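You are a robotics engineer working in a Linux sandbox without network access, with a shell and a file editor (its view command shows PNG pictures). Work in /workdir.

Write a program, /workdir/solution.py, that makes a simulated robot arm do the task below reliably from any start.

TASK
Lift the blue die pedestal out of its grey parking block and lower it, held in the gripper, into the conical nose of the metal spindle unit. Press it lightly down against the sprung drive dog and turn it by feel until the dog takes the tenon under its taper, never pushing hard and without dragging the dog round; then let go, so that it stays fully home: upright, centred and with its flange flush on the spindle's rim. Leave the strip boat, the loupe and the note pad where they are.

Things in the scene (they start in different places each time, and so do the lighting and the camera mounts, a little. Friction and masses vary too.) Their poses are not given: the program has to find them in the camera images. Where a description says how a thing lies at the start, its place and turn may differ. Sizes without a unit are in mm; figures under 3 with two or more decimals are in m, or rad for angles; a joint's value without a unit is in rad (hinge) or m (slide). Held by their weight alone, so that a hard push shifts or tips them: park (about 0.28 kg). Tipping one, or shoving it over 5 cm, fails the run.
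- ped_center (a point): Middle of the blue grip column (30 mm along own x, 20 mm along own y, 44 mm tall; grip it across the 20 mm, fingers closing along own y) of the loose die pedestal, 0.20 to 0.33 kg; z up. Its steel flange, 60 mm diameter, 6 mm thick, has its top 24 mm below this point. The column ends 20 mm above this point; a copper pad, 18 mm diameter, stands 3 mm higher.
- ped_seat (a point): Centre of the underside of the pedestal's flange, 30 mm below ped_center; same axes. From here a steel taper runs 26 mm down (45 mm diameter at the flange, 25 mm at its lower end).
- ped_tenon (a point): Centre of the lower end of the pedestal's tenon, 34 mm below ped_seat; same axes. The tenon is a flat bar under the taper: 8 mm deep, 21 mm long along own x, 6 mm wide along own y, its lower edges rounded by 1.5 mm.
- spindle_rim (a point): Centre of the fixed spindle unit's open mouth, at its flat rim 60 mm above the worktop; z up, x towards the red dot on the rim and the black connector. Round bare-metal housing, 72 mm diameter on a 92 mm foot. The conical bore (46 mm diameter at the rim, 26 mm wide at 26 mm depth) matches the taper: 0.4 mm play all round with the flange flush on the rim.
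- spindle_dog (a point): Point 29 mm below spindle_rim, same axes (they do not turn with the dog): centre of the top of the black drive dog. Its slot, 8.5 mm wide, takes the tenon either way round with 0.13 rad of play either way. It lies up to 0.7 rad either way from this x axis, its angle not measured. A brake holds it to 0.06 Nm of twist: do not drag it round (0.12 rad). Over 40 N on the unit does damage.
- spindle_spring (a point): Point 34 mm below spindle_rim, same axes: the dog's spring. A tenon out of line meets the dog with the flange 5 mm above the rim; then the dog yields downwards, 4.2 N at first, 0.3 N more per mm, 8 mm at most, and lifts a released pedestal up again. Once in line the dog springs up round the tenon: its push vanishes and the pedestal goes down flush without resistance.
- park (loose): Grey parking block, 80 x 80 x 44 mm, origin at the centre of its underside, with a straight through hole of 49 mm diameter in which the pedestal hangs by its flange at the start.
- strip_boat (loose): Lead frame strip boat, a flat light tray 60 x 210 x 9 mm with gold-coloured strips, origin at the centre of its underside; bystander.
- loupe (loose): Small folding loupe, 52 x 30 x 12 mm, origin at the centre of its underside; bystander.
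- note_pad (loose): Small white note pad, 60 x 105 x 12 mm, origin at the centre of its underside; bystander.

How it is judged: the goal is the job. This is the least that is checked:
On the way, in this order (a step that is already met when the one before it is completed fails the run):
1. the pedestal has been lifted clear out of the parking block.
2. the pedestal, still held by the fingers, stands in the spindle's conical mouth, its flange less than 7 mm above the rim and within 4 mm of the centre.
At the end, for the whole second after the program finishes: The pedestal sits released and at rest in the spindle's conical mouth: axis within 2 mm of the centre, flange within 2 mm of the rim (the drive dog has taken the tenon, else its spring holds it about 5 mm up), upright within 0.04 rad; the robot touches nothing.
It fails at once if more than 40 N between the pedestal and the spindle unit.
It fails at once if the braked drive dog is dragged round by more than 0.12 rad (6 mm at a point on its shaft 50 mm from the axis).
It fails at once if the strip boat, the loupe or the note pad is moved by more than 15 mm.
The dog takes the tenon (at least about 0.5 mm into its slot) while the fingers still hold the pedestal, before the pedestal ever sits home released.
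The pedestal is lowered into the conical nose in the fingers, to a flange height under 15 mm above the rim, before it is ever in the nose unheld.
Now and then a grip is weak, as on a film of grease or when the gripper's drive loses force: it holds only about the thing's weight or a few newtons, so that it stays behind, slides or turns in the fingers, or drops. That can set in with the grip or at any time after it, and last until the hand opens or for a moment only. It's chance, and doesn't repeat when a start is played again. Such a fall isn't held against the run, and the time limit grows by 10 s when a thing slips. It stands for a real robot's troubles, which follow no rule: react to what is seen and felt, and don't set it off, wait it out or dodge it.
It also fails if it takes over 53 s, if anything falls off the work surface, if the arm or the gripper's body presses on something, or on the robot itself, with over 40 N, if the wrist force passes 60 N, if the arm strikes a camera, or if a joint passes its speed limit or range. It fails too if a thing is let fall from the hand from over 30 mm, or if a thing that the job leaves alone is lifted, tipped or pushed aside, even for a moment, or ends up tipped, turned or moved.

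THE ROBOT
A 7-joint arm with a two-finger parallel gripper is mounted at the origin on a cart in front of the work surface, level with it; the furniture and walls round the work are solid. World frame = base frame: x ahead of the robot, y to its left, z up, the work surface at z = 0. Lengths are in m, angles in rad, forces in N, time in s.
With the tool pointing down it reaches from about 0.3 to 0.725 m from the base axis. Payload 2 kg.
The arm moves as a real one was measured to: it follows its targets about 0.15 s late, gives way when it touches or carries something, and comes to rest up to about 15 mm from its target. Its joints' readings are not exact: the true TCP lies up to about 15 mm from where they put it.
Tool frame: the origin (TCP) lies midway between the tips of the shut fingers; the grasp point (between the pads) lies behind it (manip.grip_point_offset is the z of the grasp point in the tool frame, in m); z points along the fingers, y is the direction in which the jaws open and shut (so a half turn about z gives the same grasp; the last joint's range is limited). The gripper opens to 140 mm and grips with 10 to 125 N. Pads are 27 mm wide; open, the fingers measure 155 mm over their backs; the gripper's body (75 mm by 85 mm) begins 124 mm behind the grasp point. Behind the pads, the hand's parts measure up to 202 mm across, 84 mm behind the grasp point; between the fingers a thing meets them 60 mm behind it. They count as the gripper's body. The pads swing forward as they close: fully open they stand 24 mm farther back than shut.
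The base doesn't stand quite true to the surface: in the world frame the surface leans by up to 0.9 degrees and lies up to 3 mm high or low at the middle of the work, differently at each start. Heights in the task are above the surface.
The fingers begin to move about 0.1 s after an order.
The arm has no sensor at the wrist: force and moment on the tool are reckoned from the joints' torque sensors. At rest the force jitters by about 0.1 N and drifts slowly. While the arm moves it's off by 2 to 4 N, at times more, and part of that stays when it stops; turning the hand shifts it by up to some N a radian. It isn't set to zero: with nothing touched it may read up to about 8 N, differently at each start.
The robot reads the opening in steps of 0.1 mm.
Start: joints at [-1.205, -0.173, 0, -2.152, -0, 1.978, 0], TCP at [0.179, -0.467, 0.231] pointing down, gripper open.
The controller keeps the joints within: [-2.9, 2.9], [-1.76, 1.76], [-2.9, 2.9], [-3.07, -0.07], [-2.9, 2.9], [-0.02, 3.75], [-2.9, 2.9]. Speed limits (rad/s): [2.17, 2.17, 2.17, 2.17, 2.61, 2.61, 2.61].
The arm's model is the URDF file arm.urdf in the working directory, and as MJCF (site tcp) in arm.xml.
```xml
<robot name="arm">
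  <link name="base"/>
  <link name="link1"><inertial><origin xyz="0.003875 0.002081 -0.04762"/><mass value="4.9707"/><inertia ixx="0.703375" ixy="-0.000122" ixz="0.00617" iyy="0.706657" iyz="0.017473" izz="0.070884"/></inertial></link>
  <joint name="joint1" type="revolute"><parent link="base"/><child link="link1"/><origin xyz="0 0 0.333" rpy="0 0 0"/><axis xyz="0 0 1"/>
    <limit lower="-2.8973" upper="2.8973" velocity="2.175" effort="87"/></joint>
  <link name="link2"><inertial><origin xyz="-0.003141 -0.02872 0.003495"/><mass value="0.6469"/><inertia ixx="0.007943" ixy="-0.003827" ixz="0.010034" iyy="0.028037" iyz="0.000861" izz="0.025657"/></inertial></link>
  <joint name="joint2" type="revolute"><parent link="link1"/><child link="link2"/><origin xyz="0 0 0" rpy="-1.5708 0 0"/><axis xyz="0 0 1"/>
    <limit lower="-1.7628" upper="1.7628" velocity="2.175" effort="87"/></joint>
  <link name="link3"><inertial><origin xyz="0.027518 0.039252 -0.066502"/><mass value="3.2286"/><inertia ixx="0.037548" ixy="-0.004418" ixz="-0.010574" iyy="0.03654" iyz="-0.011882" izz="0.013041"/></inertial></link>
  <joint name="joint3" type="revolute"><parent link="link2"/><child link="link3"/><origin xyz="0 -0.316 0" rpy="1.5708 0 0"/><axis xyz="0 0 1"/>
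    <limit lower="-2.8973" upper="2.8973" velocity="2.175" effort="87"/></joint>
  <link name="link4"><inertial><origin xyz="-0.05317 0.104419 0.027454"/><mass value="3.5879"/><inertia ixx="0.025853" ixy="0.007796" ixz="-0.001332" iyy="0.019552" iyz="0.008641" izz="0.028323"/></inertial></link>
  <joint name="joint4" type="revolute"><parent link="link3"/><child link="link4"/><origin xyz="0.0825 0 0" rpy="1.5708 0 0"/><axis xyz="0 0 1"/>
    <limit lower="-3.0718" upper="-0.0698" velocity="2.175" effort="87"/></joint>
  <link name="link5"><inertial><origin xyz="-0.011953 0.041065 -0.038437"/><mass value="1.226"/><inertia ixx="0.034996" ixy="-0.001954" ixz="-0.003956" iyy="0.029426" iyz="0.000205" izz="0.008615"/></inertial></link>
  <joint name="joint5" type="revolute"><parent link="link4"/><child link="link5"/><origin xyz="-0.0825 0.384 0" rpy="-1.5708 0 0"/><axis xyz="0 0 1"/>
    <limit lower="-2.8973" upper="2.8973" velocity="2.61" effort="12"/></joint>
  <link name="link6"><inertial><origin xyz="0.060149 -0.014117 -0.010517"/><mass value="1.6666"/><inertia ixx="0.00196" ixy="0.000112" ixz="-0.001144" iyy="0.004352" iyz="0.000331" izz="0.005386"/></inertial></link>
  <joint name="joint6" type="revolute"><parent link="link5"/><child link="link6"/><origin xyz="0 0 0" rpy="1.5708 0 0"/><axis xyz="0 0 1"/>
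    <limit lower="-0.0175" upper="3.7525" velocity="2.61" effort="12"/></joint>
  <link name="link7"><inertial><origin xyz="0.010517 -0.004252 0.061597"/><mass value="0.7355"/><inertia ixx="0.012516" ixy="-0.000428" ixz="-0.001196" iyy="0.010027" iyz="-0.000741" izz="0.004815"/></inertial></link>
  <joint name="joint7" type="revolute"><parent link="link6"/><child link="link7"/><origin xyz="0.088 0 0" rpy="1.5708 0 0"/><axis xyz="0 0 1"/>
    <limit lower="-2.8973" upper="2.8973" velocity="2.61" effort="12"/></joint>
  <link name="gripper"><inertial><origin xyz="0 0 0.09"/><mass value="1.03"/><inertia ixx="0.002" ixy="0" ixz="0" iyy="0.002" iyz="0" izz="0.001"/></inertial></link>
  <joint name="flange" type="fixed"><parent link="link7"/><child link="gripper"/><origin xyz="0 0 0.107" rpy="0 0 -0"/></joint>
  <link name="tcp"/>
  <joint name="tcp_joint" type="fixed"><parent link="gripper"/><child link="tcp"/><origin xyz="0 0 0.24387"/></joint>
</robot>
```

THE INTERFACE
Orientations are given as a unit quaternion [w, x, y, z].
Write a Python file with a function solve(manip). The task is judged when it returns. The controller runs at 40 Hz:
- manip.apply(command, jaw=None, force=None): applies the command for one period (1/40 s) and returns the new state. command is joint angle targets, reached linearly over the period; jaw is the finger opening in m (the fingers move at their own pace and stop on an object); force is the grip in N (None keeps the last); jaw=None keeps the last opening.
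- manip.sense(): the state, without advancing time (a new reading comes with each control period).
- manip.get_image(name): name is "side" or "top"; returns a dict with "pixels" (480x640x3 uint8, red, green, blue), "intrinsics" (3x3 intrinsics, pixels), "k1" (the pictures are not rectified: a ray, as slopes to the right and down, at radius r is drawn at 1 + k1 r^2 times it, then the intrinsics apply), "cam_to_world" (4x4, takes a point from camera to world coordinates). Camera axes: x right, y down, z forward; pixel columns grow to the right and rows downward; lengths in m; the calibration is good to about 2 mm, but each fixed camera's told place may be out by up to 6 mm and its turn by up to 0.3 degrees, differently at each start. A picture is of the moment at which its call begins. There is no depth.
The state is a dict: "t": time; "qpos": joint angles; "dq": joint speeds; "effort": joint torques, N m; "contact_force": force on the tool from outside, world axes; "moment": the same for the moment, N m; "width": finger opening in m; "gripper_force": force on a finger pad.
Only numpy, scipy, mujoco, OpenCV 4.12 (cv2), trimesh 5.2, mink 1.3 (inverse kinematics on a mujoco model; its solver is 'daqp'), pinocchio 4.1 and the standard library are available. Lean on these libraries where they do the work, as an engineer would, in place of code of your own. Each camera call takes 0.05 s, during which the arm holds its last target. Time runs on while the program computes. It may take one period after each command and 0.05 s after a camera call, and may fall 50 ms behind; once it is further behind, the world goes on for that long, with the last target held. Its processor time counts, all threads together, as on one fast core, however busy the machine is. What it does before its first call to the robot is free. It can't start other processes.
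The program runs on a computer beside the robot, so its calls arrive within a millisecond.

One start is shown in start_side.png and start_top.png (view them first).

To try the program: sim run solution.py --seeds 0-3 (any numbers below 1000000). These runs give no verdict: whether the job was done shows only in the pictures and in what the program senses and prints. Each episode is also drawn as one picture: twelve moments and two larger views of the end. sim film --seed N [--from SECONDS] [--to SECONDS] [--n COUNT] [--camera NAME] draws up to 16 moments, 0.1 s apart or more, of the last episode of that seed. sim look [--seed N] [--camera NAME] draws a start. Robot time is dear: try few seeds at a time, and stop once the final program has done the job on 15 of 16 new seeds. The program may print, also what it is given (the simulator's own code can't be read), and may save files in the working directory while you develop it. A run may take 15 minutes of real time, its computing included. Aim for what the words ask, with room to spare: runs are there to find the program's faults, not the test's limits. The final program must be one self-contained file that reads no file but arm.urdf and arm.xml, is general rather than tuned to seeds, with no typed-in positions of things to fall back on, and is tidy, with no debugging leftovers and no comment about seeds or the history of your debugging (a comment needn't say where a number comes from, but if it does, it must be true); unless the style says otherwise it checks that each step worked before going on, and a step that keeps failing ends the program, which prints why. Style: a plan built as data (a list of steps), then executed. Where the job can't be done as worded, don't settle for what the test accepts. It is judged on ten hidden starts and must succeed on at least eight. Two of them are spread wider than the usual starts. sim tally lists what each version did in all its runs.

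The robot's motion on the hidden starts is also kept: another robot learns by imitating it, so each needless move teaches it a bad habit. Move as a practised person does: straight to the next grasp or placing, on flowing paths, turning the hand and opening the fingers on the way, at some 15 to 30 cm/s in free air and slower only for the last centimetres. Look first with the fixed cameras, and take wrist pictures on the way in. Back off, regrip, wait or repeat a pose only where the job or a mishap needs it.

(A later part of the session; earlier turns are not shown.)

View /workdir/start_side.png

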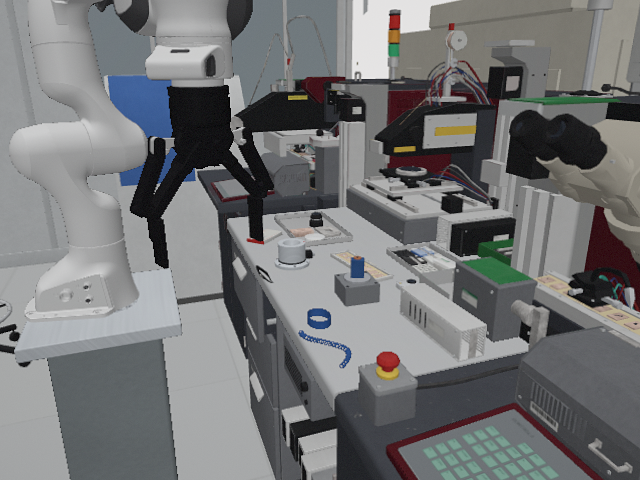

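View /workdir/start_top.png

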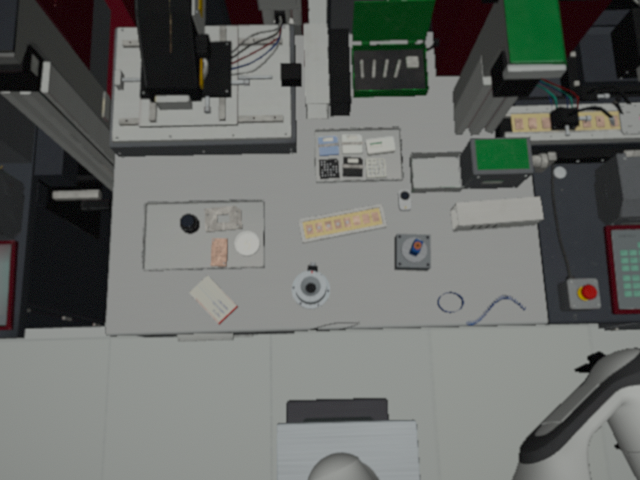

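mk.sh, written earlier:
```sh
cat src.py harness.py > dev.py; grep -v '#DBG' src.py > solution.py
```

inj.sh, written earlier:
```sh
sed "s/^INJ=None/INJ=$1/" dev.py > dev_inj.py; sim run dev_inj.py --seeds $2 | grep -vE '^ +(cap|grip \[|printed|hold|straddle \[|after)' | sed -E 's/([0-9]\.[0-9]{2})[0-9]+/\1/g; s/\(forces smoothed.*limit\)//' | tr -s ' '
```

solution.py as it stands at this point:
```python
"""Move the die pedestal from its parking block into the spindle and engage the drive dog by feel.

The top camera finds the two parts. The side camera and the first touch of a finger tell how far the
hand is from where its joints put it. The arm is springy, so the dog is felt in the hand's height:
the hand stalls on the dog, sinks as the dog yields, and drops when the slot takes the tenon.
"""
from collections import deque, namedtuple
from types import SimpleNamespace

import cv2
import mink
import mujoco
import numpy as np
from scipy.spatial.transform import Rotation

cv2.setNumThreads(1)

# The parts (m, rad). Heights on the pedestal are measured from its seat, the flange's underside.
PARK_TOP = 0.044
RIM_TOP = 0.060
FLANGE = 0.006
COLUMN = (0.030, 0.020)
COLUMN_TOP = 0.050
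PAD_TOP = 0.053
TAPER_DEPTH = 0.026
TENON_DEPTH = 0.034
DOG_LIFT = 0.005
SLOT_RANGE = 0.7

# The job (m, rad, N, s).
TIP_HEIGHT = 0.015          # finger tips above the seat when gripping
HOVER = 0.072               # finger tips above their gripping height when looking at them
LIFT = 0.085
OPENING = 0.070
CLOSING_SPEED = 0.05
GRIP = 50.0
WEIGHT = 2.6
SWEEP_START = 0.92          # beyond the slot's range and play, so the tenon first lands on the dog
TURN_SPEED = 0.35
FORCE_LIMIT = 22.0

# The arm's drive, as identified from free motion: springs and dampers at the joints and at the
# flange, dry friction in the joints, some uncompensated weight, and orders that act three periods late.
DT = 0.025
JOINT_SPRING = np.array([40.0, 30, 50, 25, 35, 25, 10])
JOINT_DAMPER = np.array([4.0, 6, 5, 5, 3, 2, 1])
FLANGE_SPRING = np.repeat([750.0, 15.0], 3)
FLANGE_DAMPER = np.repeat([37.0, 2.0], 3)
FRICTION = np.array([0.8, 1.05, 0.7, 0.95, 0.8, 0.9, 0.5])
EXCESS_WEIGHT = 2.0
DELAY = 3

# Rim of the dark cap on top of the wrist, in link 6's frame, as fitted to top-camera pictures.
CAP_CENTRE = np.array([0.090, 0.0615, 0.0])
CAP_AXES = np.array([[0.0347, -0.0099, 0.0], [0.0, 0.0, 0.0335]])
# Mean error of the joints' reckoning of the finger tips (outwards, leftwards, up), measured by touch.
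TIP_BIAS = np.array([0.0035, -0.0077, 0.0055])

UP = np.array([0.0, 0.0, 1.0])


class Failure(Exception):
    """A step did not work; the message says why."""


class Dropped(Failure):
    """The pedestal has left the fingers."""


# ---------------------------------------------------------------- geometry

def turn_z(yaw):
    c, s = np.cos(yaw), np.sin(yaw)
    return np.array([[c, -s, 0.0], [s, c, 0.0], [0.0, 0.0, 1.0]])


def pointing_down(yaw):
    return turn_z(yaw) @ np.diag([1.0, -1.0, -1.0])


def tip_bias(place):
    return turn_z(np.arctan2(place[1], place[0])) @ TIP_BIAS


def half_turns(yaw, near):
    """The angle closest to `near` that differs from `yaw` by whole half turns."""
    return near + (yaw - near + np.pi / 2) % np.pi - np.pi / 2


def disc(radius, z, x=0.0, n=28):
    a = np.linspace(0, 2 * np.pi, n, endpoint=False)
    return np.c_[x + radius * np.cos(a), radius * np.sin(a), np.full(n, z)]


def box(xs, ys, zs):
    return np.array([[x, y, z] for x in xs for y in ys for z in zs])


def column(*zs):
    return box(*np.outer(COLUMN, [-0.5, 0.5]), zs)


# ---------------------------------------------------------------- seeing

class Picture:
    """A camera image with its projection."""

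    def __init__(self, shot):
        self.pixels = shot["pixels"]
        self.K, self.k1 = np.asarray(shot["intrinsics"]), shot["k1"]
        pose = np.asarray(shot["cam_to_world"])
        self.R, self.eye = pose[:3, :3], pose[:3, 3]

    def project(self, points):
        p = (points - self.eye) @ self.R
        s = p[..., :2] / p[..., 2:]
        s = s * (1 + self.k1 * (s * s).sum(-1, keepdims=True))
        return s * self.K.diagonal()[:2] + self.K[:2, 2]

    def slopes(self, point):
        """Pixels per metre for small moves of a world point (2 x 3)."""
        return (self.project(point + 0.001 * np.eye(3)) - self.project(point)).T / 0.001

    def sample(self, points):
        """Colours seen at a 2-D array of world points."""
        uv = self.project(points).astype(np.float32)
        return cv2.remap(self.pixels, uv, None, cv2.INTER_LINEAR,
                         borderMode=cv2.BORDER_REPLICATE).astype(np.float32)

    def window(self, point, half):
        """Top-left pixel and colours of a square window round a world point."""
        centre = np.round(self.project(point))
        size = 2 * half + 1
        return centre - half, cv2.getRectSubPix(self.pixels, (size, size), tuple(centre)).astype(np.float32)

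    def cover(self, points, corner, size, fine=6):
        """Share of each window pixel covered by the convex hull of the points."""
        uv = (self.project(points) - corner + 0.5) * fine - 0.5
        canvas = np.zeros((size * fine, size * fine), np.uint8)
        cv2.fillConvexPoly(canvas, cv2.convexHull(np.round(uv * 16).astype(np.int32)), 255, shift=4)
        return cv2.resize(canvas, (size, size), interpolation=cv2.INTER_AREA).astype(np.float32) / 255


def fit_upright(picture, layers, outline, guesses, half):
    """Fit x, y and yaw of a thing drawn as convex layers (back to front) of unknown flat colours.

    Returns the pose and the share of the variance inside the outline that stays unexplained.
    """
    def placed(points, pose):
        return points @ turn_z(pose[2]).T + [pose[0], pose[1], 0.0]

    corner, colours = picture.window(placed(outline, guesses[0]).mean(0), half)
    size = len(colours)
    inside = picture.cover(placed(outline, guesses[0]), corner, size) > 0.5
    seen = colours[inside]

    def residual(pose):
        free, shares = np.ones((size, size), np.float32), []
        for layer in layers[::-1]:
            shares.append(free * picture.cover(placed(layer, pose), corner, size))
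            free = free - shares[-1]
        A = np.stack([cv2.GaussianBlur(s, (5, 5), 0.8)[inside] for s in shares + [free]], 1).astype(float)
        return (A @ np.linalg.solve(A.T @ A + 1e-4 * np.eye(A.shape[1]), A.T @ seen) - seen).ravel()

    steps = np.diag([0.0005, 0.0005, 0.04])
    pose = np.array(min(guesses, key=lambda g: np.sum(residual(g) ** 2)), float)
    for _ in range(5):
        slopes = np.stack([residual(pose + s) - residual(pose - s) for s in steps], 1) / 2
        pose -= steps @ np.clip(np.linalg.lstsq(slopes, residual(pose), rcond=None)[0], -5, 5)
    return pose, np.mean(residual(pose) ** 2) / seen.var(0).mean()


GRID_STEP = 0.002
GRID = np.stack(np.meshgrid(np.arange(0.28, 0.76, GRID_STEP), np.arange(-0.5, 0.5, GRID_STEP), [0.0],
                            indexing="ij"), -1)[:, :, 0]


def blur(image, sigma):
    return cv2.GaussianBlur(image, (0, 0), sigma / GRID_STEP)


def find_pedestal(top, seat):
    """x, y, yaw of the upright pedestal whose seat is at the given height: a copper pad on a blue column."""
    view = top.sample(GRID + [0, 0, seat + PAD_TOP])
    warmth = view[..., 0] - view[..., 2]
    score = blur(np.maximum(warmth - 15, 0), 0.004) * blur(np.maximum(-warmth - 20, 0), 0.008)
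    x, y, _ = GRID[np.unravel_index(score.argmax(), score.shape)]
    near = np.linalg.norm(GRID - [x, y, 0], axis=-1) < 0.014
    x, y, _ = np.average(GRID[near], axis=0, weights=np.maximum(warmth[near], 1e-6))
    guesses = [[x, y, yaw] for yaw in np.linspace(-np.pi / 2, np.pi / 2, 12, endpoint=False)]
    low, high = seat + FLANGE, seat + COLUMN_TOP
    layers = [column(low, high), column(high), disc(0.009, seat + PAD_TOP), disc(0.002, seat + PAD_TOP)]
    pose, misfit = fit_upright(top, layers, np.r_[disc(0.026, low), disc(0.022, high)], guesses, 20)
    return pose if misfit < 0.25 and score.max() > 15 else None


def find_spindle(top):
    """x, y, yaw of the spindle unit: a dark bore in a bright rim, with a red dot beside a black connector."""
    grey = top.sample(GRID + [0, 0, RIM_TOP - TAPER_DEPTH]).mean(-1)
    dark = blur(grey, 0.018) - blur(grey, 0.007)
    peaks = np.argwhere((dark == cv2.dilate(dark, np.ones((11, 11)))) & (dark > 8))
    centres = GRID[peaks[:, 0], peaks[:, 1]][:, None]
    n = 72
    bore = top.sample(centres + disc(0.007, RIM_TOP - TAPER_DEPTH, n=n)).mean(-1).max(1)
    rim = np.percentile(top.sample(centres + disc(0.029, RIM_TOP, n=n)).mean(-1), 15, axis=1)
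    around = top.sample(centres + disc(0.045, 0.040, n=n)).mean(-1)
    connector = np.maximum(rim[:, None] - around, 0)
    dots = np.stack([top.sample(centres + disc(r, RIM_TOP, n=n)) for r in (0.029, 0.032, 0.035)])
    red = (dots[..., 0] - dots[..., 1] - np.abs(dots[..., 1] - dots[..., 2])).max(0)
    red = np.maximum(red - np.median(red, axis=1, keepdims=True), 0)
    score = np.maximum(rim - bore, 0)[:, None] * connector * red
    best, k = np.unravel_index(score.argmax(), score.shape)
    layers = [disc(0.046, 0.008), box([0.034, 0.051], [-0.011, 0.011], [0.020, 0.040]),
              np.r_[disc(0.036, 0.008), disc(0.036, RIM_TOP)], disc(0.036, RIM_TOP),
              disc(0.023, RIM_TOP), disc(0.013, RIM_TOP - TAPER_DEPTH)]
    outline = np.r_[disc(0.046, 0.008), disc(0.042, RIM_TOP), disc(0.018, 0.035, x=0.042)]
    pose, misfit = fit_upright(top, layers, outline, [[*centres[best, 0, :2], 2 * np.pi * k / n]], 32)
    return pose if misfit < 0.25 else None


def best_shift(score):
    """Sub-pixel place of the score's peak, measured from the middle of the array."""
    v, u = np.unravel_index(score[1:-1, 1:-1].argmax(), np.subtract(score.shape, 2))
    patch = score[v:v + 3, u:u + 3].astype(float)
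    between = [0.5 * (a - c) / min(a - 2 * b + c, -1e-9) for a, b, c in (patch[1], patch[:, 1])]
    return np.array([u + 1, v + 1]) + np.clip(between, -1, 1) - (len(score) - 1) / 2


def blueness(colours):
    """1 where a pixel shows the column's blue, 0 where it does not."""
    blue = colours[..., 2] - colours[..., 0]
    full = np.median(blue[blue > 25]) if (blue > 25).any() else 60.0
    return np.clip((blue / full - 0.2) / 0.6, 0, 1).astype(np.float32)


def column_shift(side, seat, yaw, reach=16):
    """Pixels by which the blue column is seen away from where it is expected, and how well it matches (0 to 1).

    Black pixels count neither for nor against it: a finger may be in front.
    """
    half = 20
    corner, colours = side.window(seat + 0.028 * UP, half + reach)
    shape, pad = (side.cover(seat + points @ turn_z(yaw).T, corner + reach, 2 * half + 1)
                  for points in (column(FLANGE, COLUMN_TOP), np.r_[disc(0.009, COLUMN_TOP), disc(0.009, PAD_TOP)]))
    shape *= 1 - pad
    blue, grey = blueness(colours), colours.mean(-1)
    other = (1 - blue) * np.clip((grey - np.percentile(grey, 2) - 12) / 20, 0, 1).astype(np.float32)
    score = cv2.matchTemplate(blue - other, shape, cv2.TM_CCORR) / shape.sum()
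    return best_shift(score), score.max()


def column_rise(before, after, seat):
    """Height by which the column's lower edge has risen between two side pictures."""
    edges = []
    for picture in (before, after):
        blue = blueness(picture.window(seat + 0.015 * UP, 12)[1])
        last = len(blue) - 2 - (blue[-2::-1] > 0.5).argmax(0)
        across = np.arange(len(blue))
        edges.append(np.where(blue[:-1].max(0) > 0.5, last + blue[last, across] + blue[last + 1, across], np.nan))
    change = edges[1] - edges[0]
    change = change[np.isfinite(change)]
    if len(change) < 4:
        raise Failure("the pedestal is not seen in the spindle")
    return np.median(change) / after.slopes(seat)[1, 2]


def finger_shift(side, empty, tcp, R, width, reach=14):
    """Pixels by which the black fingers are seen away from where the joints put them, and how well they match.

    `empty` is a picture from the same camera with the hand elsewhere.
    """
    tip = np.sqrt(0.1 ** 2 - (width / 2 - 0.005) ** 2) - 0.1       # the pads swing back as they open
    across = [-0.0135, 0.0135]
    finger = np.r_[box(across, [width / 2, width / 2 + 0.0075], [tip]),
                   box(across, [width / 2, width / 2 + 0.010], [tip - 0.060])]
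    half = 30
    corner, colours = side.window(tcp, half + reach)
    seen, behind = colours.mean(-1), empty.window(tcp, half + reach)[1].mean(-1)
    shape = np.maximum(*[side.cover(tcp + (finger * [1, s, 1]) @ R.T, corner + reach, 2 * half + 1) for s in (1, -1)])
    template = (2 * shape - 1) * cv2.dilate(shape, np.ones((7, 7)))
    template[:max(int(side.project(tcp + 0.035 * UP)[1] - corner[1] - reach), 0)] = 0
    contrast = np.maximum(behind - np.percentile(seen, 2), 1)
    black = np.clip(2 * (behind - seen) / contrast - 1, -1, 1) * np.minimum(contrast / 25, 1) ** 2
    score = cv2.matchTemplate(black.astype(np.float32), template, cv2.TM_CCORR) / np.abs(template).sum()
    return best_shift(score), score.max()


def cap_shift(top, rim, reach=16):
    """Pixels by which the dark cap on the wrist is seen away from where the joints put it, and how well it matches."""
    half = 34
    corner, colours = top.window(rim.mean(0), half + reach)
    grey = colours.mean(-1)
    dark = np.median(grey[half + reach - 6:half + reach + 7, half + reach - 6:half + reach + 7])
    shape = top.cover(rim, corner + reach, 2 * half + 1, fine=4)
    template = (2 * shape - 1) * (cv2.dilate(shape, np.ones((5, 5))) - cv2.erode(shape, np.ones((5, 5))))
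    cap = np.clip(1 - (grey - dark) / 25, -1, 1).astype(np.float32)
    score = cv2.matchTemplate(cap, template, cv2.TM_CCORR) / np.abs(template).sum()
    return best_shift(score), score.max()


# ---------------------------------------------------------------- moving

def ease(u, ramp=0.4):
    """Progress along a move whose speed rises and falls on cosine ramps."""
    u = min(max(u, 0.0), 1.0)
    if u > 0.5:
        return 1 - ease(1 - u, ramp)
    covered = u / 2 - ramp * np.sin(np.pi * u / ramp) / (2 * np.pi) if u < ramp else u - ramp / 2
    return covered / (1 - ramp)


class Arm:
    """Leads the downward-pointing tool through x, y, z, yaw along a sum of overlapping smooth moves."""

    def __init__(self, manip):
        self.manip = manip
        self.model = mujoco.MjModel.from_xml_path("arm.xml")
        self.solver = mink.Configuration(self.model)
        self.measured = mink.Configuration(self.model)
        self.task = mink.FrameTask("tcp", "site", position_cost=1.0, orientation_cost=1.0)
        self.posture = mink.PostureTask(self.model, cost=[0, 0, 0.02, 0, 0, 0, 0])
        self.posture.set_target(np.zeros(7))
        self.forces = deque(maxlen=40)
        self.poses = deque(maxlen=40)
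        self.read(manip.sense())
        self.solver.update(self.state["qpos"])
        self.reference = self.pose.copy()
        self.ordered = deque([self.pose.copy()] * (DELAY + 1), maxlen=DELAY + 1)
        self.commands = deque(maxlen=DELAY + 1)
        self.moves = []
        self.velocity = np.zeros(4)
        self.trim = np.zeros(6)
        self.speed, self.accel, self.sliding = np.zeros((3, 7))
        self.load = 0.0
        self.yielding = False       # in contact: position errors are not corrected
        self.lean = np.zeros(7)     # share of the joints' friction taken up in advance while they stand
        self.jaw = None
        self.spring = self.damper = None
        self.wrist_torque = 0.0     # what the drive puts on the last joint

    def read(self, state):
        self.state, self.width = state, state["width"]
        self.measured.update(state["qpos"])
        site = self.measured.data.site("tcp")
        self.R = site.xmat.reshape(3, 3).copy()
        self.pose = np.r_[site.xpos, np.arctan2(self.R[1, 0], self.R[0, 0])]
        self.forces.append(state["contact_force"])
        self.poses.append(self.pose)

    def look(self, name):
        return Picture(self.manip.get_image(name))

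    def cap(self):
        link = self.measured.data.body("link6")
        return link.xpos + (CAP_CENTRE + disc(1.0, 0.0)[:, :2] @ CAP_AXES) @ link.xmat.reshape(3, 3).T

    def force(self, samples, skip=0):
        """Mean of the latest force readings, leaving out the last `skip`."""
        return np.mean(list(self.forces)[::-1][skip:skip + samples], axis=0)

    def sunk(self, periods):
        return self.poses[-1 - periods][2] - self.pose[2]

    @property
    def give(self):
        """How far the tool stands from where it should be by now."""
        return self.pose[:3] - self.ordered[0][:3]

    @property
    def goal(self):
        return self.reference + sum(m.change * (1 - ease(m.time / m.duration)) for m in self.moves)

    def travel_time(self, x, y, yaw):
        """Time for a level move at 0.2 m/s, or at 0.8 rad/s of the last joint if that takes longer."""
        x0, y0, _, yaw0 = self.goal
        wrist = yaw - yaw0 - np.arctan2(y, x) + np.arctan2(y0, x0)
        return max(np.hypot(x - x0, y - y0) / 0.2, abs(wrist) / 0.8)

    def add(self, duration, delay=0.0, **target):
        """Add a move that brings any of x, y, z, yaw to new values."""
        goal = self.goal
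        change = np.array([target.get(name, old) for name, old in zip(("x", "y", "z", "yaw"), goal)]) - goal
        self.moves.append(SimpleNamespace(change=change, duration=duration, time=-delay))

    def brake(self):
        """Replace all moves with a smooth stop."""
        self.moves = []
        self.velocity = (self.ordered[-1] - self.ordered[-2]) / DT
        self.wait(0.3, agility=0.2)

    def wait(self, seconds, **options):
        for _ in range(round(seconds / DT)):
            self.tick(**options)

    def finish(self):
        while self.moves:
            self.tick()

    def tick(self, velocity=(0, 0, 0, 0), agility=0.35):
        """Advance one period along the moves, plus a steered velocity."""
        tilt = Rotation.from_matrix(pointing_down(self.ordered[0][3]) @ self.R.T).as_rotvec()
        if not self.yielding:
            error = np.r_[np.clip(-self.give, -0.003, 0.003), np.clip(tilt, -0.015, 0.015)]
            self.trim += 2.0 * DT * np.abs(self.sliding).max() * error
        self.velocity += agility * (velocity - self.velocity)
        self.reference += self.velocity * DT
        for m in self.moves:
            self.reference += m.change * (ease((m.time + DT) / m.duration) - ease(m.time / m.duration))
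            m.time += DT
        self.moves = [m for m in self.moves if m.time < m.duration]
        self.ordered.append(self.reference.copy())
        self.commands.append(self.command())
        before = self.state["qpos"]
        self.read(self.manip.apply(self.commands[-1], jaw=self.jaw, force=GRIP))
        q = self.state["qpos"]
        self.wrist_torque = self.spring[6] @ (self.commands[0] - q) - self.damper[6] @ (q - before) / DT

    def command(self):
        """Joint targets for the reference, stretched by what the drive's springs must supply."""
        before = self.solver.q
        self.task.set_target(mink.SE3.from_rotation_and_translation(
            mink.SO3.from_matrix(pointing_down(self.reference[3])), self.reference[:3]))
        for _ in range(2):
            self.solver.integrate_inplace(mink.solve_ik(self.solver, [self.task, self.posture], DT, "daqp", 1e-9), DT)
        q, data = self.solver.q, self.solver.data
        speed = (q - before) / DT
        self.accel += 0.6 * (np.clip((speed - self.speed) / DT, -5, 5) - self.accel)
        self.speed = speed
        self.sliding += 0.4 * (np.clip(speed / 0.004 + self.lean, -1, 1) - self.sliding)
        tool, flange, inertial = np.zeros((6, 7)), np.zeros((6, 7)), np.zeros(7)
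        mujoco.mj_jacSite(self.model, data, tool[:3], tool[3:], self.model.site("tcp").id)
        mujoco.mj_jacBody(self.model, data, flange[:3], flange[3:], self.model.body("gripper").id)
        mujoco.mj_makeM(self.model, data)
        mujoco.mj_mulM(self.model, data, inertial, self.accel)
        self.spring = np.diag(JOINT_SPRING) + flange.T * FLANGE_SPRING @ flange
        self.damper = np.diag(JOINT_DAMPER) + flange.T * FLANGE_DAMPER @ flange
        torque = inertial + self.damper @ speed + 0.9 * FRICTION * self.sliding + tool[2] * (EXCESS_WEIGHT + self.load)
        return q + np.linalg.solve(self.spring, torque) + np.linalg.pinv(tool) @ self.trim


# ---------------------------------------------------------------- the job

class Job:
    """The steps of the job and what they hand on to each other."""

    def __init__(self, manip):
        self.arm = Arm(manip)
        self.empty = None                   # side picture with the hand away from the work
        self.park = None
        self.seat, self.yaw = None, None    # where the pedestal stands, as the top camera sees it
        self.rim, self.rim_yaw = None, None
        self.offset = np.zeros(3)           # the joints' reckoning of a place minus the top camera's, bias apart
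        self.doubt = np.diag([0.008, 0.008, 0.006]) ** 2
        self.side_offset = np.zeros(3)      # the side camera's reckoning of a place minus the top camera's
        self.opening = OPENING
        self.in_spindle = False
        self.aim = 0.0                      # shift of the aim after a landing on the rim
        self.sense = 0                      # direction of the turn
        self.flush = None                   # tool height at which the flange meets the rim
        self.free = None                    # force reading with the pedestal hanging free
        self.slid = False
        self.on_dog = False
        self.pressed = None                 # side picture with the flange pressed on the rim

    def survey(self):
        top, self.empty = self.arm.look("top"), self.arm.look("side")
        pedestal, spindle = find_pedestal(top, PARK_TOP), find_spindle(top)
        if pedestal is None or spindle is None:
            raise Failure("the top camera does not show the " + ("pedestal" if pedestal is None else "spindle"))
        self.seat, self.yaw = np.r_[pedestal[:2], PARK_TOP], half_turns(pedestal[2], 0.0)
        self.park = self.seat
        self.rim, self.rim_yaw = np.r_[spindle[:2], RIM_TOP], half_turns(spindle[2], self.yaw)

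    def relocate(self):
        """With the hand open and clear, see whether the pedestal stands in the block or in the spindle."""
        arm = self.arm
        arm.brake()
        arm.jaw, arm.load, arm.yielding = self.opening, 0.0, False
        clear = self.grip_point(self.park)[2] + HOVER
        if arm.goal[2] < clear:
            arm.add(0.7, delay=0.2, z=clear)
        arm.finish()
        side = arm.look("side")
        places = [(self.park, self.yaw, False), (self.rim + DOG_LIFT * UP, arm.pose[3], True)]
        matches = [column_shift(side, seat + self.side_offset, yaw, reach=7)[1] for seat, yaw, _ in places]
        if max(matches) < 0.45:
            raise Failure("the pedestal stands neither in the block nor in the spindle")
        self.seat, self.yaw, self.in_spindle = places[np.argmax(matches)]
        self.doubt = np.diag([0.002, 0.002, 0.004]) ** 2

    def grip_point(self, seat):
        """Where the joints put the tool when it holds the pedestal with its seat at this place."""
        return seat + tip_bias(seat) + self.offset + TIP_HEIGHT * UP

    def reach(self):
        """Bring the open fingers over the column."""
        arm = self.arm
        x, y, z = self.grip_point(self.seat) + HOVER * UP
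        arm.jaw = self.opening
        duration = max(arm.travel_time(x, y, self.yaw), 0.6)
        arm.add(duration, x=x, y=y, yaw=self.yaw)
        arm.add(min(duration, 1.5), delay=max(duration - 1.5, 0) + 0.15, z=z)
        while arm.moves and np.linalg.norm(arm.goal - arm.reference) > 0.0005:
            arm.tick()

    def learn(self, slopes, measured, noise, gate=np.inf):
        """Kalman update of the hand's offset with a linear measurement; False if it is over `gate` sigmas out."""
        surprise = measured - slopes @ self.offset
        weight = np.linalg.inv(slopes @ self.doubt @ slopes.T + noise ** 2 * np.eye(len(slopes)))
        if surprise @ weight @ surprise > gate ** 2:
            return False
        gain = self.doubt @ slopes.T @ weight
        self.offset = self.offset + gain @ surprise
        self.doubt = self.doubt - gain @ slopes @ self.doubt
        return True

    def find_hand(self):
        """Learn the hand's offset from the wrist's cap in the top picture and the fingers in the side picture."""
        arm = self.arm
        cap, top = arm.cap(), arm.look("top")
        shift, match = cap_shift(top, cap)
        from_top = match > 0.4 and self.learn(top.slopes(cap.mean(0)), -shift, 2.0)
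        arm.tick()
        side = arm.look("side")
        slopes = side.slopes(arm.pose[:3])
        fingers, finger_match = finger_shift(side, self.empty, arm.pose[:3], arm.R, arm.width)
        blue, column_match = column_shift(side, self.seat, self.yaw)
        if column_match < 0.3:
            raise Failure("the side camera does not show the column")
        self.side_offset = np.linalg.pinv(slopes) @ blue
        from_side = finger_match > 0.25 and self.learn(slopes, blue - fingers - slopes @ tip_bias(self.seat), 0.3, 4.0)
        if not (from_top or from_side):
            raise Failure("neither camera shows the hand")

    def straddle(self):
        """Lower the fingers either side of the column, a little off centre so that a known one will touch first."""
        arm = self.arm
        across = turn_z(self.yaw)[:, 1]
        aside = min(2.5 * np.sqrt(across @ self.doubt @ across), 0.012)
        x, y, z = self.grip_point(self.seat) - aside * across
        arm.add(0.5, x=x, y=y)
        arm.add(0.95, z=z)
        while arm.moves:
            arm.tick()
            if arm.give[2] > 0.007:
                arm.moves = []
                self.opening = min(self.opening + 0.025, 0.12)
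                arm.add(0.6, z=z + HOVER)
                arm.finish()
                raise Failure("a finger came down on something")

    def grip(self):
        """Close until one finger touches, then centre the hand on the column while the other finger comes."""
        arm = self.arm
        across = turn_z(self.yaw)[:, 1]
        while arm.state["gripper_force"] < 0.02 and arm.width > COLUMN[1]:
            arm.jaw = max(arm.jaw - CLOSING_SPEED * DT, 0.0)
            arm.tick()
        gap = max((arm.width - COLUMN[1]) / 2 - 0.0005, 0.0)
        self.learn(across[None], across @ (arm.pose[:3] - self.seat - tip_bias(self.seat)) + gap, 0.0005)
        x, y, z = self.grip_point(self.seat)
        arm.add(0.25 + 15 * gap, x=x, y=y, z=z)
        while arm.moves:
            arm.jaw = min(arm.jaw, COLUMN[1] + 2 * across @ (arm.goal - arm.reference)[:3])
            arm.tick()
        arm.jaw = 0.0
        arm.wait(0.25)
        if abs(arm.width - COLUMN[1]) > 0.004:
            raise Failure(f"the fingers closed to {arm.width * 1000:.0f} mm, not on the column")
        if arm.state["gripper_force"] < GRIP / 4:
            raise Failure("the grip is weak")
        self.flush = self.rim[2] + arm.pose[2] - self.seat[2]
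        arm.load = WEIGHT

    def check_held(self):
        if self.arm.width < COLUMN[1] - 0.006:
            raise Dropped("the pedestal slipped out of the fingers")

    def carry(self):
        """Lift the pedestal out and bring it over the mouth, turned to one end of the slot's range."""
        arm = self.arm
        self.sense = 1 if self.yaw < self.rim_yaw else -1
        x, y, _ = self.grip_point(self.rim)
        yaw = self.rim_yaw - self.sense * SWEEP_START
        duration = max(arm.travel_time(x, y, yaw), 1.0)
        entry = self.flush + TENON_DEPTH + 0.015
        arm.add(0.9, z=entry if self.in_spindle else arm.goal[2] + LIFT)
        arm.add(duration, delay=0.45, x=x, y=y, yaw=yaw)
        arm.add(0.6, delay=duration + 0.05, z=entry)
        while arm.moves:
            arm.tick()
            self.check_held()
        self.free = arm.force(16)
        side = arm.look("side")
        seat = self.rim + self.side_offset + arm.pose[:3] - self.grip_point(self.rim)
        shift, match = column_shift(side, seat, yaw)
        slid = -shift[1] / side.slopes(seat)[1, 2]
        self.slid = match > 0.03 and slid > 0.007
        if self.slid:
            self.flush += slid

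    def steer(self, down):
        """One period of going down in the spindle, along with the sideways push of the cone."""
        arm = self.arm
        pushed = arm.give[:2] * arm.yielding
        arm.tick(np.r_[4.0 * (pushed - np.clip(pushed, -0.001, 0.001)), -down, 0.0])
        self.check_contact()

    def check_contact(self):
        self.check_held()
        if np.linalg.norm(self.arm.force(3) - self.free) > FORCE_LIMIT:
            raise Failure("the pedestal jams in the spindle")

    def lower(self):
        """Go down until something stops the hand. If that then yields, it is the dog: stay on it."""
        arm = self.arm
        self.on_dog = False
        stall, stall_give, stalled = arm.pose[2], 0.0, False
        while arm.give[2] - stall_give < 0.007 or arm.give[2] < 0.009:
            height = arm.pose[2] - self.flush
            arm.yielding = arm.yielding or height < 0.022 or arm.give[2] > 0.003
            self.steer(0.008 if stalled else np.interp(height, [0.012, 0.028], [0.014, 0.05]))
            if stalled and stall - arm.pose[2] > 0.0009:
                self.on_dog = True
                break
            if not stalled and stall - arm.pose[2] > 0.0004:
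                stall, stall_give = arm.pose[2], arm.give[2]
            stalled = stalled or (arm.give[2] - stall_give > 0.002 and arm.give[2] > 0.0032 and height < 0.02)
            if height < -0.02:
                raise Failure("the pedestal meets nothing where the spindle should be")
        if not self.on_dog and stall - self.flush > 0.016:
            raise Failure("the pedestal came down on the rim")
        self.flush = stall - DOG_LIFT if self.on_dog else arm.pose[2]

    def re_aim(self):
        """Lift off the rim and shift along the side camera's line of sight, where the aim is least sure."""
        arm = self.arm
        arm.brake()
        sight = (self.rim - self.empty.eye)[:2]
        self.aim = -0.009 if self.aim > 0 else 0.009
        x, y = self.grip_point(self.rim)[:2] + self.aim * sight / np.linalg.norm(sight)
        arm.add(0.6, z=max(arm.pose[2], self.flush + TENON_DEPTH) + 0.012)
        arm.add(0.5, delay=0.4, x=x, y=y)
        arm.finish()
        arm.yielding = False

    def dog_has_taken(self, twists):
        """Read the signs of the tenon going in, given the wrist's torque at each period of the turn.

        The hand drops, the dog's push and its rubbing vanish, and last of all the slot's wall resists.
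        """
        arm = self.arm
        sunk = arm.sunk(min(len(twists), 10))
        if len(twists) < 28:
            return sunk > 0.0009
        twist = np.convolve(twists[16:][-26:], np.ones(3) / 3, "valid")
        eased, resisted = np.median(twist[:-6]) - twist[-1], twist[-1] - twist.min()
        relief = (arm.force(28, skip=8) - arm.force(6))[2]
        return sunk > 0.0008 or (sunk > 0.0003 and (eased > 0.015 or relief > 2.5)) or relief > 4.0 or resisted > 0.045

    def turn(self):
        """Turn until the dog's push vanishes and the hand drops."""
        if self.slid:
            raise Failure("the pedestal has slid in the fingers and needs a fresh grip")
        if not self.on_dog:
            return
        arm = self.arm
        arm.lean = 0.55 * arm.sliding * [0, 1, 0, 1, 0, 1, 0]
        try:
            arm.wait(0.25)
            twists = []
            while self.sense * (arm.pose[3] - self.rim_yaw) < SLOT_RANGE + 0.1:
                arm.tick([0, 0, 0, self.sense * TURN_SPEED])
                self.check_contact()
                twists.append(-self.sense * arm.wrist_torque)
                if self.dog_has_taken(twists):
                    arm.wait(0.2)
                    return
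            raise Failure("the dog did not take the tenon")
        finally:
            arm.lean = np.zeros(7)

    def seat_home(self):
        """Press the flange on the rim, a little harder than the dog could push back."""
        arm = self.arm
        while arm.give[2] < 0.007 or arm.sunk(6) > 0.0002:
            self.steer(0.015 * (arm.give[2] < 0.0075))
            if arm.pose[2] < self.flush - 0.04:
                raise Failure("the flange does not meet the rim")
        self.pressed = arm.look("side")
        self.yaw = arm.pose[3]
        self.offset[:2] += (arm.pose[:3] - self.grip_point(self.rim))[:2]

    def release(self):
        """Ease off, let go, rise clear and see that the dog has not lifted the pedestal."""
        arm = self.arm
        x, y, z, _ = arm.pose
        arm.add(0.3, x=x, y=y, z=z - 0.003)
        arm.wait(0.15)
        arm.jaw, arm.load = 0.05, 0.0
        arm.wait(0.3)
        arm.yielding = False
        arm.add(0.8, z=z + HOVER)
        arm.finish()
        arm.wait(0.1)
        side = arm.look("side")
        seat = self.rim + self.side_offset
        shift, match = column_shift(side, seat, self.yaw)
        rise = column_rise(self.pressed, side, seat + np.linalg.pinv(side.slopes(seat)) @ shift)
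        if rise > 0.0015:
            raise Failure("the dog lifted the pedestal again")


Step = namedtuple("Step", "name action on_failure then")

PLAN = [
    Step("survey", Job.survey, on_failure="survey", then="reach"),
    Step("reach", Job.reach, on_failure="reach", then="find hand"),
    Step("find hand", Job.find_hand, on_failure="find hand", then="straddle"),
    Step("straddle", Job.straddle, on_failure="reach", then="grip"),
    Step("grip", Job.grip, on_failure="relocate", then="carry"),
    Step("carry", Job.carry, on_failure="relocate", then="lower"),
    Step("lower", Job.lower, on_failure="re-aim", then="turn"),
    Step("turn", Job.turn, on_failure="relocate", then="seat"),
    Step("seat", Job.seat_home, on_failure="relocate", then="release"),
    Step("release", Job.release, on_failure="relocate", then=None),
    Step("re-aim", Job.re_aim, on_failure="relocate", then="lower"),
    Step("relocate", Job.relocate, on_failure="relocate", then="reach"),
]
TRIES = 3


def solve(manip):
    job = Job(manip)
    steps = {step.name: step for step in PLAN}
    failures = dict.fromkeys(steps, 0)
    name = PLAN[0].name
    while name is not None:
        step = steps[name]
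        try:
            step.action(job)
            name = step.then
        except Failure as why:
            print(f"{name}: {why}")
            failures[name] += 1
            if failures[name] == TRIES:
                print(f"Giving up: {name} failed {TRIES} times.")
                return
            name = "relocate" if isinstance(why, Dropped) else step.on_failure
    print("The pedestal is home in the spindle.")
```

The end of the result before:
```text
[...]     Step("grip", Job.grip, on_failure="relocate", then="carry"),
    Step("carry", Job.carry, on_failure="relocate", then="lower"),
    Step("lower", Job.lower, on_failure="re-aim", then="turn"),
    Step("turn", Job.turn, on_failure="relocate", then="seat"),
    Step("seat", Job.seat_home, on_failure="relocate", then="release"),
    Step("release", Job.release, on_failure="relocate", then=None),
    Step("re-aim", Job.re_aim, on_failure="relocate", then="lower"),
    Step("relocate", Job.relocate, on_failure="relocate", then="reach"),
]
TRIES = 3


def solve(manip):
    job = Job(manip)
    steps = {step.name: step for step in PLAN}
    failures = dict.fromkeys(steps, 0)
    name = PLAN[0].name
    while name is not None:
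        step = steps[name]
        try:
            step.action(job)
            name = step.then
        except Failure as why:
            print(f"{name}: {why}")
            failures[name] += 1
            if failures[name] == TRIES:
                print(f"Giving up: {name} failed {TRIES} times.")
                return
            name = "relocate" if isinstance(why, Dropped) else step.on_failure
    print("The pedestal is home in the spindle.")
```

```bash
cd /workdir; python3 - <<'E'
exec(open('ed.py').read())
rep("Dropped","Slipped");rep('"""The pedestal has left the fingers."""','"""The fingers have lost the pedestal, or cannot hold it."""')
rep('raise Failure("the grip is weak")','raise Slipped("the grip is weak")')
i=s.index("    def relocate");j=s.index("    def grip_point");s=s[:i]+s[j:]
i=s.index("    def re_aim");j=s.index("    def dog_has_taken");ra=s[i:j];s=s[:i]+s[j:]
rep("\n\nStep = namedtuple","\n"+ra+'''    def stand_clear(self):
        arm = self.arm
        arm.brake()
        arm.jaw, arm.load, arm.yielding = self.opening, 0.0, False
        clear = self.grip_point(self.rim if self.in_spindle else self.park)[2] + HOVER
        if arm.goal[2] < clear - 0.01:
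            arm.add(0.7, delay=0.2, z=clear)
        arm.finish()
        self.doubt = np.diag([0.003, 0.003, 0.004]) ** 2

    def relocate(self):
        """Let go, and see from the side that the pedestal stands where the hand last had it."""
        self.stand_clear()
        if self.in_spindle:
            self.seat, self.yaw = self.rim + DOG_LIFT * UP, self.arm.pose[3]
        else:
            self.seat = self.park
        if column_shift(self.arm.look("side"), self.seat + self.side_offset, self.yaw, reach=7)[1] < 0.45:
            raise Failure("the pedestal is not where the hand left it")

    def search(self):
        """Swing the arm out of the top camera's way, and look for the pedestal in the spindle and in the block."""
        arm = self.arm
        self.stand_clear()
        bearings = [np.arctan2(place[1], place[0]) for place in (self.park, self.rim)]
        now = np.arctan2(arm.goal[1], arm.goal[0])
        bearing = min(min(bearings) - 0.5, max(bearings) + 0.5, key=lambda b: abs(b - now))
        x, y, yaw = 0.42 * np.cos(bearing), 0.42 * np.sin(bearing), arm.goal[3]
        arm.add(0.6, z=RIM_TOP + 0.13)
        arm.add(max(arm.travel_time(x, y, yaw), 0.6), x=x, y=y)
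        arm.finish()
        top = arm.look("top")
        for in_spindle, place, tolerance in ((True, self.rim + DOG_LIFT * UP, 0.012), (False, self.park, 0.05)):
            pose = find_pedestal(top, place[2])
            print('search', pose, place) #DBG
            if pose is not None and np.linalg.norm(pose[:2] - place[:2]) < tolerance:
                self.seat, self.yaw = np.r_[pose[:2], place[2]], half_turns(pose[2], self.rim_yaw)
                self.in_spindle = in_spindle
                if not in_spindle:
                    self.park = self.seat
                return
        raise Failure("the pedestal stands neither in the spindle nor in the block; it has fallen over")


Step = namedtuple''')
rep('''        arm.add(0.6, delay=duration + 0.05, z=entry)
        while arm.moves:
            arm.tick()
            self.check_held()
''','''        arm.add(0.6, delay=duration + 0.05, z=entry)
        self.in_spindle = False
        while arm.moves:
            arm.tick()
            self.check_held()
        self.in_spindle = True
''')
rep('Job.grip, on_failure="relocate"','Job.grip, on_failure="search"')
rep('Job.find_hand, on_failure="find hand"','Job.find_hand, on_failure="search"')
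rep('''Job.relocate, on_failure="relocate", then="reach"),''','''Job.relocate, on_failure="search", then="reach"),\n    Step("search", Job.search, on_failure="search", then="reach"),''')
rep('''    Step("re-aim"''','''    # Only after a mishap:\n    Step("re-aim"''')
rep("< 0.02 and arm.width > COLUMN[1]:","< 0.02 and arm.width > COLUMN[1] and arm.jaw > 0:")
rep("        self.yaw = arm.pose[3]\n        self.offset[:2] +=","        self.offset[:2] +=")
rep("shift, match = column_shift(side, seat, self.yaw)\n        rise = column_rise(self.pressed, side, seat + np.linalg.pinv(side.slopes(seat)) @ shift)","shift, match = column_shift(side, seat, arm.pose[3])\n        if match < 0.3:\n            raise Failure(\"the pedestal is not seen in the spindle\")\n        rise = column_rise(self.pressed, side, seat + np.linalg.pinv(side.slopes(seat)) @ shift)")
rep("        self.park = None\n","        self.park = None                    # the pedestal's seat when it hangs in the block\n")
rep("self.slid = False\n","self.slid = False                   # the pedestal hangs lower in the fingers than it was gripped\n")
rep("    def survey(self):\n",'    def survey(self):\n        """Find both parts before the arm hides them."""\n')
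rep("        self.seat, self.yaw = np.r_[pedestal[:2], PARK_TOP], half_turns(pedestal[2], 0.0)\n        self.park = self.seat\n","        self.seat = self.park = np.r_[pedestal[:2], PARK_TOP]\n        self.yaw = half_turns(pedestal[2], 0.0)\n")
save()
E
sh mk.sh; sh inj.sh "('carry',1.1,10,.03)" 112-115;  sh inj.sh "('carry',0.0,30,.024)" 119
```

```text
seed 112: ran (21.3 s)
 peaks : {'wrist_N': 8.14, 'joint_speed': 0.49}
 touch 4.63 surprise -1.93
 carry: the pedestal slipped out of the fingers
 relocate: the pedestal is not where the hand left it
 search [ 0.52 -0.16 0.61] [ 0.52 -0.15 0.06]
 touch 2.14 surprise -0.65
 held [-0.14 -0.07] 0.48 -0.18
 lower True 7.29 1.23 [-0.29 -1.11 5.80] [-0.29 -1.11] [-3.32 -2.68 5.56]
 drop -1 0.51 2.63 [ 0.47 23.29 0. 2.75] before [0.11 5.35 4.22 2.02] orbit [ 0.16 -0.48] [-0.00 -1.84 5.42]
 seat 0.66 [-3.15 -0.76 6.21]
 rise -0.56 [-0.07 -0.31 ] 0.74
 The pedestal is home in the spindle.
 log 65
seed 113: ran (13.05 s)
 peaks : {'wrist_N': 4.38, 'joint_speed': 0.35}
 touch 5.28 surprise -2.35
 carry: the pedestal slipped out of the fingers
 relocate: the pedestal is not where the hand left it
 search None [ 0.46 -0.21 0.06]
 search None [0.61 0.08 0.04]
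 search: the pedestal stands neither in the spindle nor in the block; it has fallen over
 search None [ 0.46 -0.21 0.06]
 search None [0.61 0.08 0.04]
 search: the pedestal stands neither in the spindle nor in the block; it has fallen over
 search None [ 0.46 -0.21 0.06]
 search None [0.61 0.08 0.04]
 search: the pedestal stands neither in the spindle nor in the block; it has fallen over
 Giving up: search failed 3 times.
 log 63
seed 114: ran (11.7 s)
 peaks : {'wrist_N': 5.62, 'joint_speed': 0.53}
 touch 3.38 surprise -1.20
 carry: the pedestal slipped out of the fingers
 relocate: the pedestal is not where the hand left it
 search None [ 0.61 -0.03 0.06]
 search None [ 0.51 -0.34 0.04]
 search: the pedestal stands neither in the spindle nor in the block; it has fallen over
 search None [ 0.61 -0.03 0.06]
 search None [ 0.51 -0.34 0.04]
 search: the pedestal stands neither in the spindle nor in the block; it has fallen over
 search None [ 0.61 -0.03 0.06]
 search None [ 0.51 -0.34 0.04]
 search: the pedestal stands neither in the spindle nor in the block; it has fallen over
 Giving up: search failed 3 times.
 log 62
seed 115: ran (19.8 s)
 peaks : {'wrist_N': 10.67, 'joint_speed': 0.56}
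 touch 7.11 surprise 0.94
 carry: the pedestal slipped out of the fingers
 relocate: the pedestal is not where the hand left it
 search [ 0.49 -0.04 -0.24 ] [ 0.49 -0.04 0.06]
 touch 5.87 surprise 0.41
 held [-0.09 0.18] 0.28 0.47
 lower True 9.65 0.23 [0.47 0.11 4.28] [0.47 0.11 ] [2.59 1.50 4.73]
 drop 1 -0.70 2.80 [ 0.34 -13.11 34.07 2.85] before [0. 0. 0. 0.] orbit [-0.09 0.00] [0.37 0.14 4.15 ]
 seat 0.24 [-0.27 3.34 10.03]
 rise -0.05 [-0.27 -1.98] 0.79
 The pedestal is home in the spindle.
 log 64
seed 112 drawn, picture: /workdir/pics/film_91_112.png
seed 113 drawn, picture: /workdir/pics/film_91_113.png
seed 114 drawn, picture: /workdir/pics/film_91_114.png
seed 115 drawn, picture: /workdir/pics/film_91_115.png
4 run
seed 119: ran (20.55 s)
 peaks : {'wrist_N': 7.06, 'joint_speed': 0.4}
 touch 6.52 surprise -0.42
 carry: the pedestal slipped out of the fingers
 touch 5.28 surprise 0.22
 held [0.05 0.60] 0.39 1.49
 lower True 5.56 0.55 [0.68 0.21 5.08] [0.68 0.21] [-1.47 0.14 4.09 ]
 drop 1 0.17 3.30 [ 0.31 19.09 0. 2.53] before [ 0.03 6.48 13.70 1.38] orbit [-0.44 -1.61 ] [ 0.29 -1.52 5.30]
 seat -0.00 [-3.35 2.82 7.50]
 rise -0.0 [0.29 0.80] 0.66
 The pedestal is home in the spindle.
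 log 66
seed 119 drawn, picture: /workdir/pics/film_92_119.png
1 run
```

```bash
cd /workdir; python3 - <<'E'
import cv2,numpy as np,pickle
r=[]
for n in(63,62):
    L,I,_=pickle.load(open(f'logs/{n}.pkl','rb'));sd=[x for x in I if x[0]=='side'][-1]
    r.append(np.hstack([cv2.resize(sd[2]['pixels'][190:350,230:470],None,fx=3,fy=3,interpolation=cv2.INTER_CUBIC),cv2.resize(I[-1][2]['pixels'][160:320,240:540],None,fx=3,fy=3,interpolation=cv2.INTER_CUBIC)]))
cv2.imwrite('pics/z.png',np.vstack(r)[...,::-1])
E
```

View /workdir/pics/z.png

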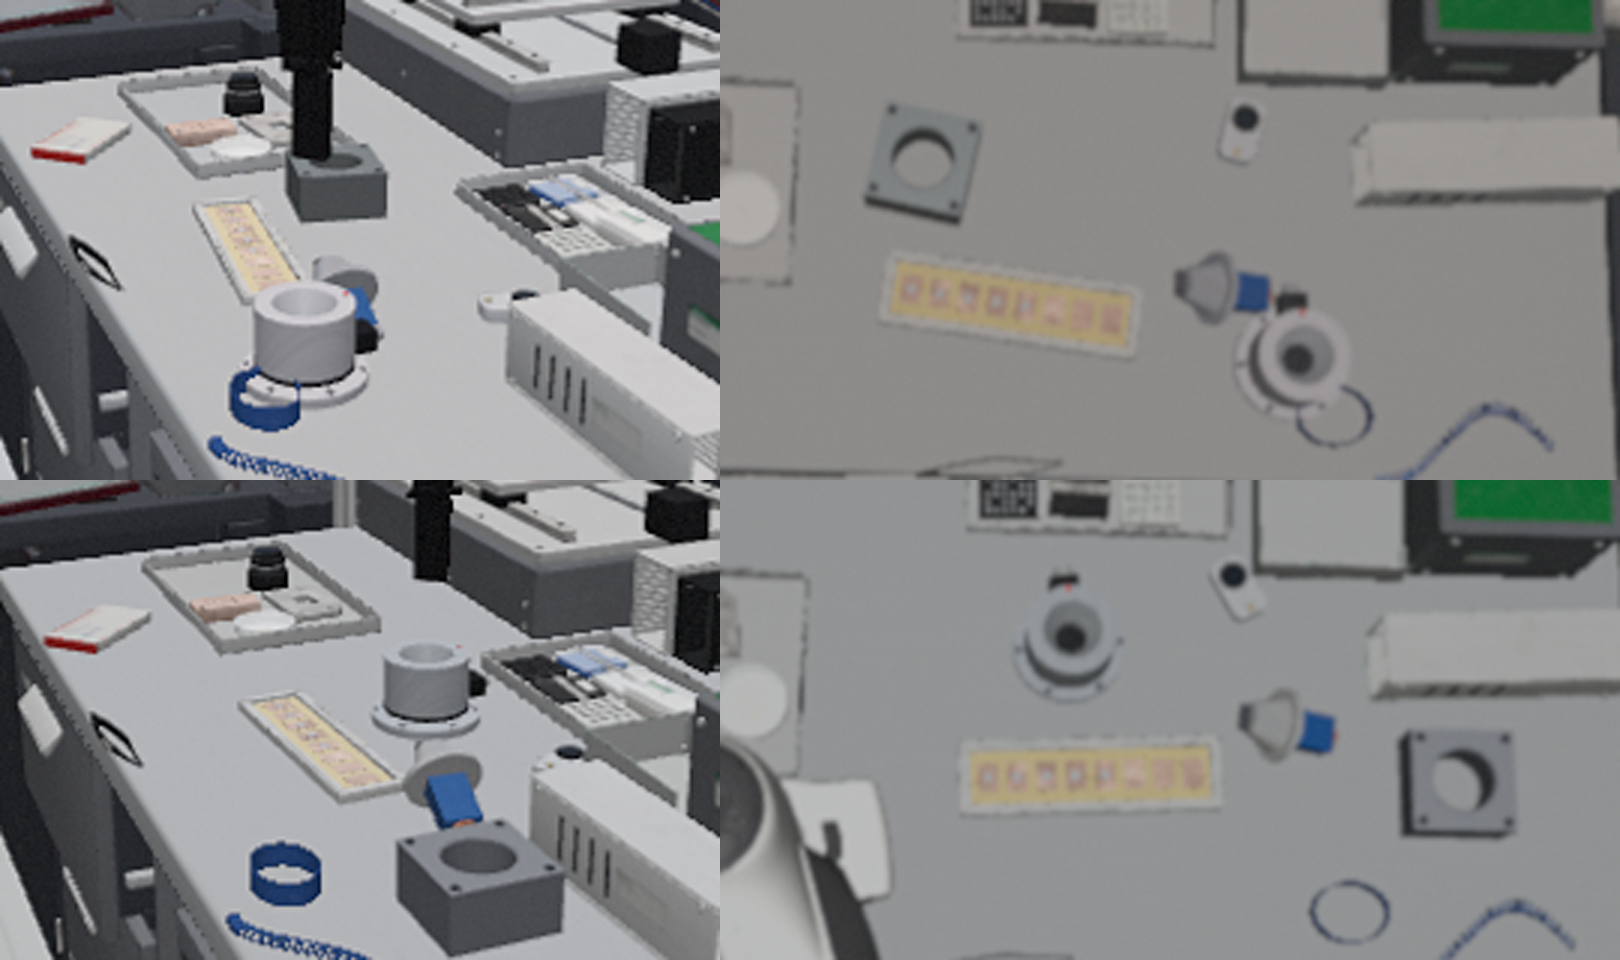

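```bash
cd /workdir; python3 - <<'E'
exec(open('ed.py').read())
rep("def find_pedestal(top, seat):\n    \"\"\"x, y, yaw of the upright pedestal whose seat is at the given height: a copper pad on a blue column.","def find_pedestal(top, seat):\n    \"\"\"x, y, yaw of the upright pedestal (a copper pad on a blue column) with its seat at this height, or None.")
rep("x, y, yaw of the spindle unit: a dark bore in a bright rim, with a red dot beside a black connector.","x, y, yaw of the spindle unit (a dark bore in a bright rim, a red dot beside a black connector), or None.")
rep("GRID_STEP = 0.002\n","# The part of the worktop that the arm can reach.\nGRID_STEP = 0.002\n")
rep("GRID_STEP), np.arange(-0.5, 0.5, GRID_STEP), [0.0],","GRID_STEP), np.arange(-0.5, 0.5, GRID_STEP), [0.0],")
rep("        self.load = 0.0\n","        self.load = 0.0             # weight being carried\n")
rep("        self.trim = np.zeros(6)\n","        self.trim = np.zeros(6)     # integrated tracking error of the tool\n")
save()
E
sh mk.sh; grep -nE 'DBG|dbg|hist|mark\(|seed' solution.py; awk 'length>120' solution.py; wc -l solution.py; sim run solution.py --seeds 2000-2015 | sed -E 's/\(forces smoothed.*limit\)//' | grep -v printed: | tr -s ' '
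```

```text
782 solution.py
seed 2000: ran (16.57 s)
 peaks : {'wrist_N': 9.36, 'joint_speed': 0.5}
 The pedestal is home in the spindle.
seed 2001: ran (15.05 s, 0.05 s of it while the program computed)
 peaks : {'wrist_N': 7.6, 'joint_speed': 0.48}
 The pedestal is home in the spindle.
seed 2002: ran (14.4 s, 0.05 s of it while the program computed)
 peaks : {'wrist_N': 8.67, 'joint_speed': 0.53}
 The pedestal is home in the spindle.
seed 2003: ran (13.47 s)
 peaks : {'wrist_N': 9.89, 'joint_speed': 0.44}
 The pedestal is home in the spindle.
seed 2004: ran (13.5 s)
 peaks : {'wrist_N': 7.93, 'joint_speed': 0.53}
 The pedestal is home in the spindle.
seed 2005: ran (13.12 s, 0.07 s of it while the program computed)
 peaks : {'wrist_N': 10.01, 'joint_speed': 0.53}
 The pedestal is home in the spindle.
seed 2006: ran (16.2 s)
 peaks : {'wrist_N': 7.8, 'joint_speed': 0.54}
 The pedestal is home in the spindle.
seed 2007: ran (17.3 s)
 peaks : {'wrist_N': 9.63, 'joint_speed': 0.42}
 The pedestal is home in the spindle.
seed 2008: ran (13.13 s, 0.06 s of it while the program computed)
 peaks : {'wrist_N': 6.91, 'joint_speed': 0.34}
 The pedestal is home in the spindle.
seed 2009: ran (16.79 s, 0.07 s of it while the program computed)
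 peaks : {'wrist_N': 6.03, 'joint_speed': 0.37}
 The pedestal is home in the spindle.
seed 2010: ran (14.8 s)
 peaks : {'wrist_N': 8.52, 'joint_speed': 0.33}
 The pedestal is home in the spindle.
seed 2011: ran (15.87 s)
 peaks : {'wrist_N': 8.72, 'joint_speed': 0.32}
 The pedestal is home in the spindle.
seed 2012: ran (14.27 s, 0.12 s of it while the program computed)
 peaks : {'wrist_N': 9.27, 'joint_speed': 0.52}
 The pedestal is home in the spindle.
seed 2013: ran (25.28 s, 0.08 s of it while the program computed)
 peaks : {'wrist_N': 14.85, 'joint_speed': 0.53}
 release: the dog lifted the pedestal again
 The pedestal is home in the spindle.
seed 2014: ran (14.62 s)
 peaks : {'wrist_N': 8.53, 'joint_speed': 0.35}
 The pedestal is home in the spindle.
seed 2015: ran (14.27 s)
 peaks : {'wrist_N': 7.15, 'joint_speed': 0.5}
 The pedestal is home in the spindle.
seed 2000 drawn, picture: /workdir/pics/film_108_2000.png
seed 2001 drawn, picture: /workdir/pics/film_108_2001.png
seed 2002 drawn, picture: /workdir/pics/film_108_2002.png
seed 2003 drawn, picture: /workdir/pics/film_108_2003.png
seed 2004 drawn, picture: /workdir/pics/film_108_2004.png
seed 2005 drawn, picture: /workdir/pics/film_108_2005.png
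seed 2006 drawn, picture: /workdir/pics/film_108_2006.png
seed 2007 drawn, picture: /workdir/pics/film_108_2007.png
seed 2008 drawn, picture: /workdir/pics/film_108_2008.png
seed 2009 drawn, picture: /workdir/pics/film_108_2009.png
seed 2010 drawn, picture: /workdir/pics/film_108_2010.png
seed 2011 drawn, picture: /workdir/pics/film_108_2011.png
seed 2012 drawn, picture: /workdir/pics/film_108_2012.png
seed 2013 drawn, picture: /workdir/pics/film_108_2013.png
seed 2014 drawn, picture: /workdir/pics/film_108_2014.png
seed 2015 drawn, picture: /workdir/pics/film_108_2015.png
16 run
```

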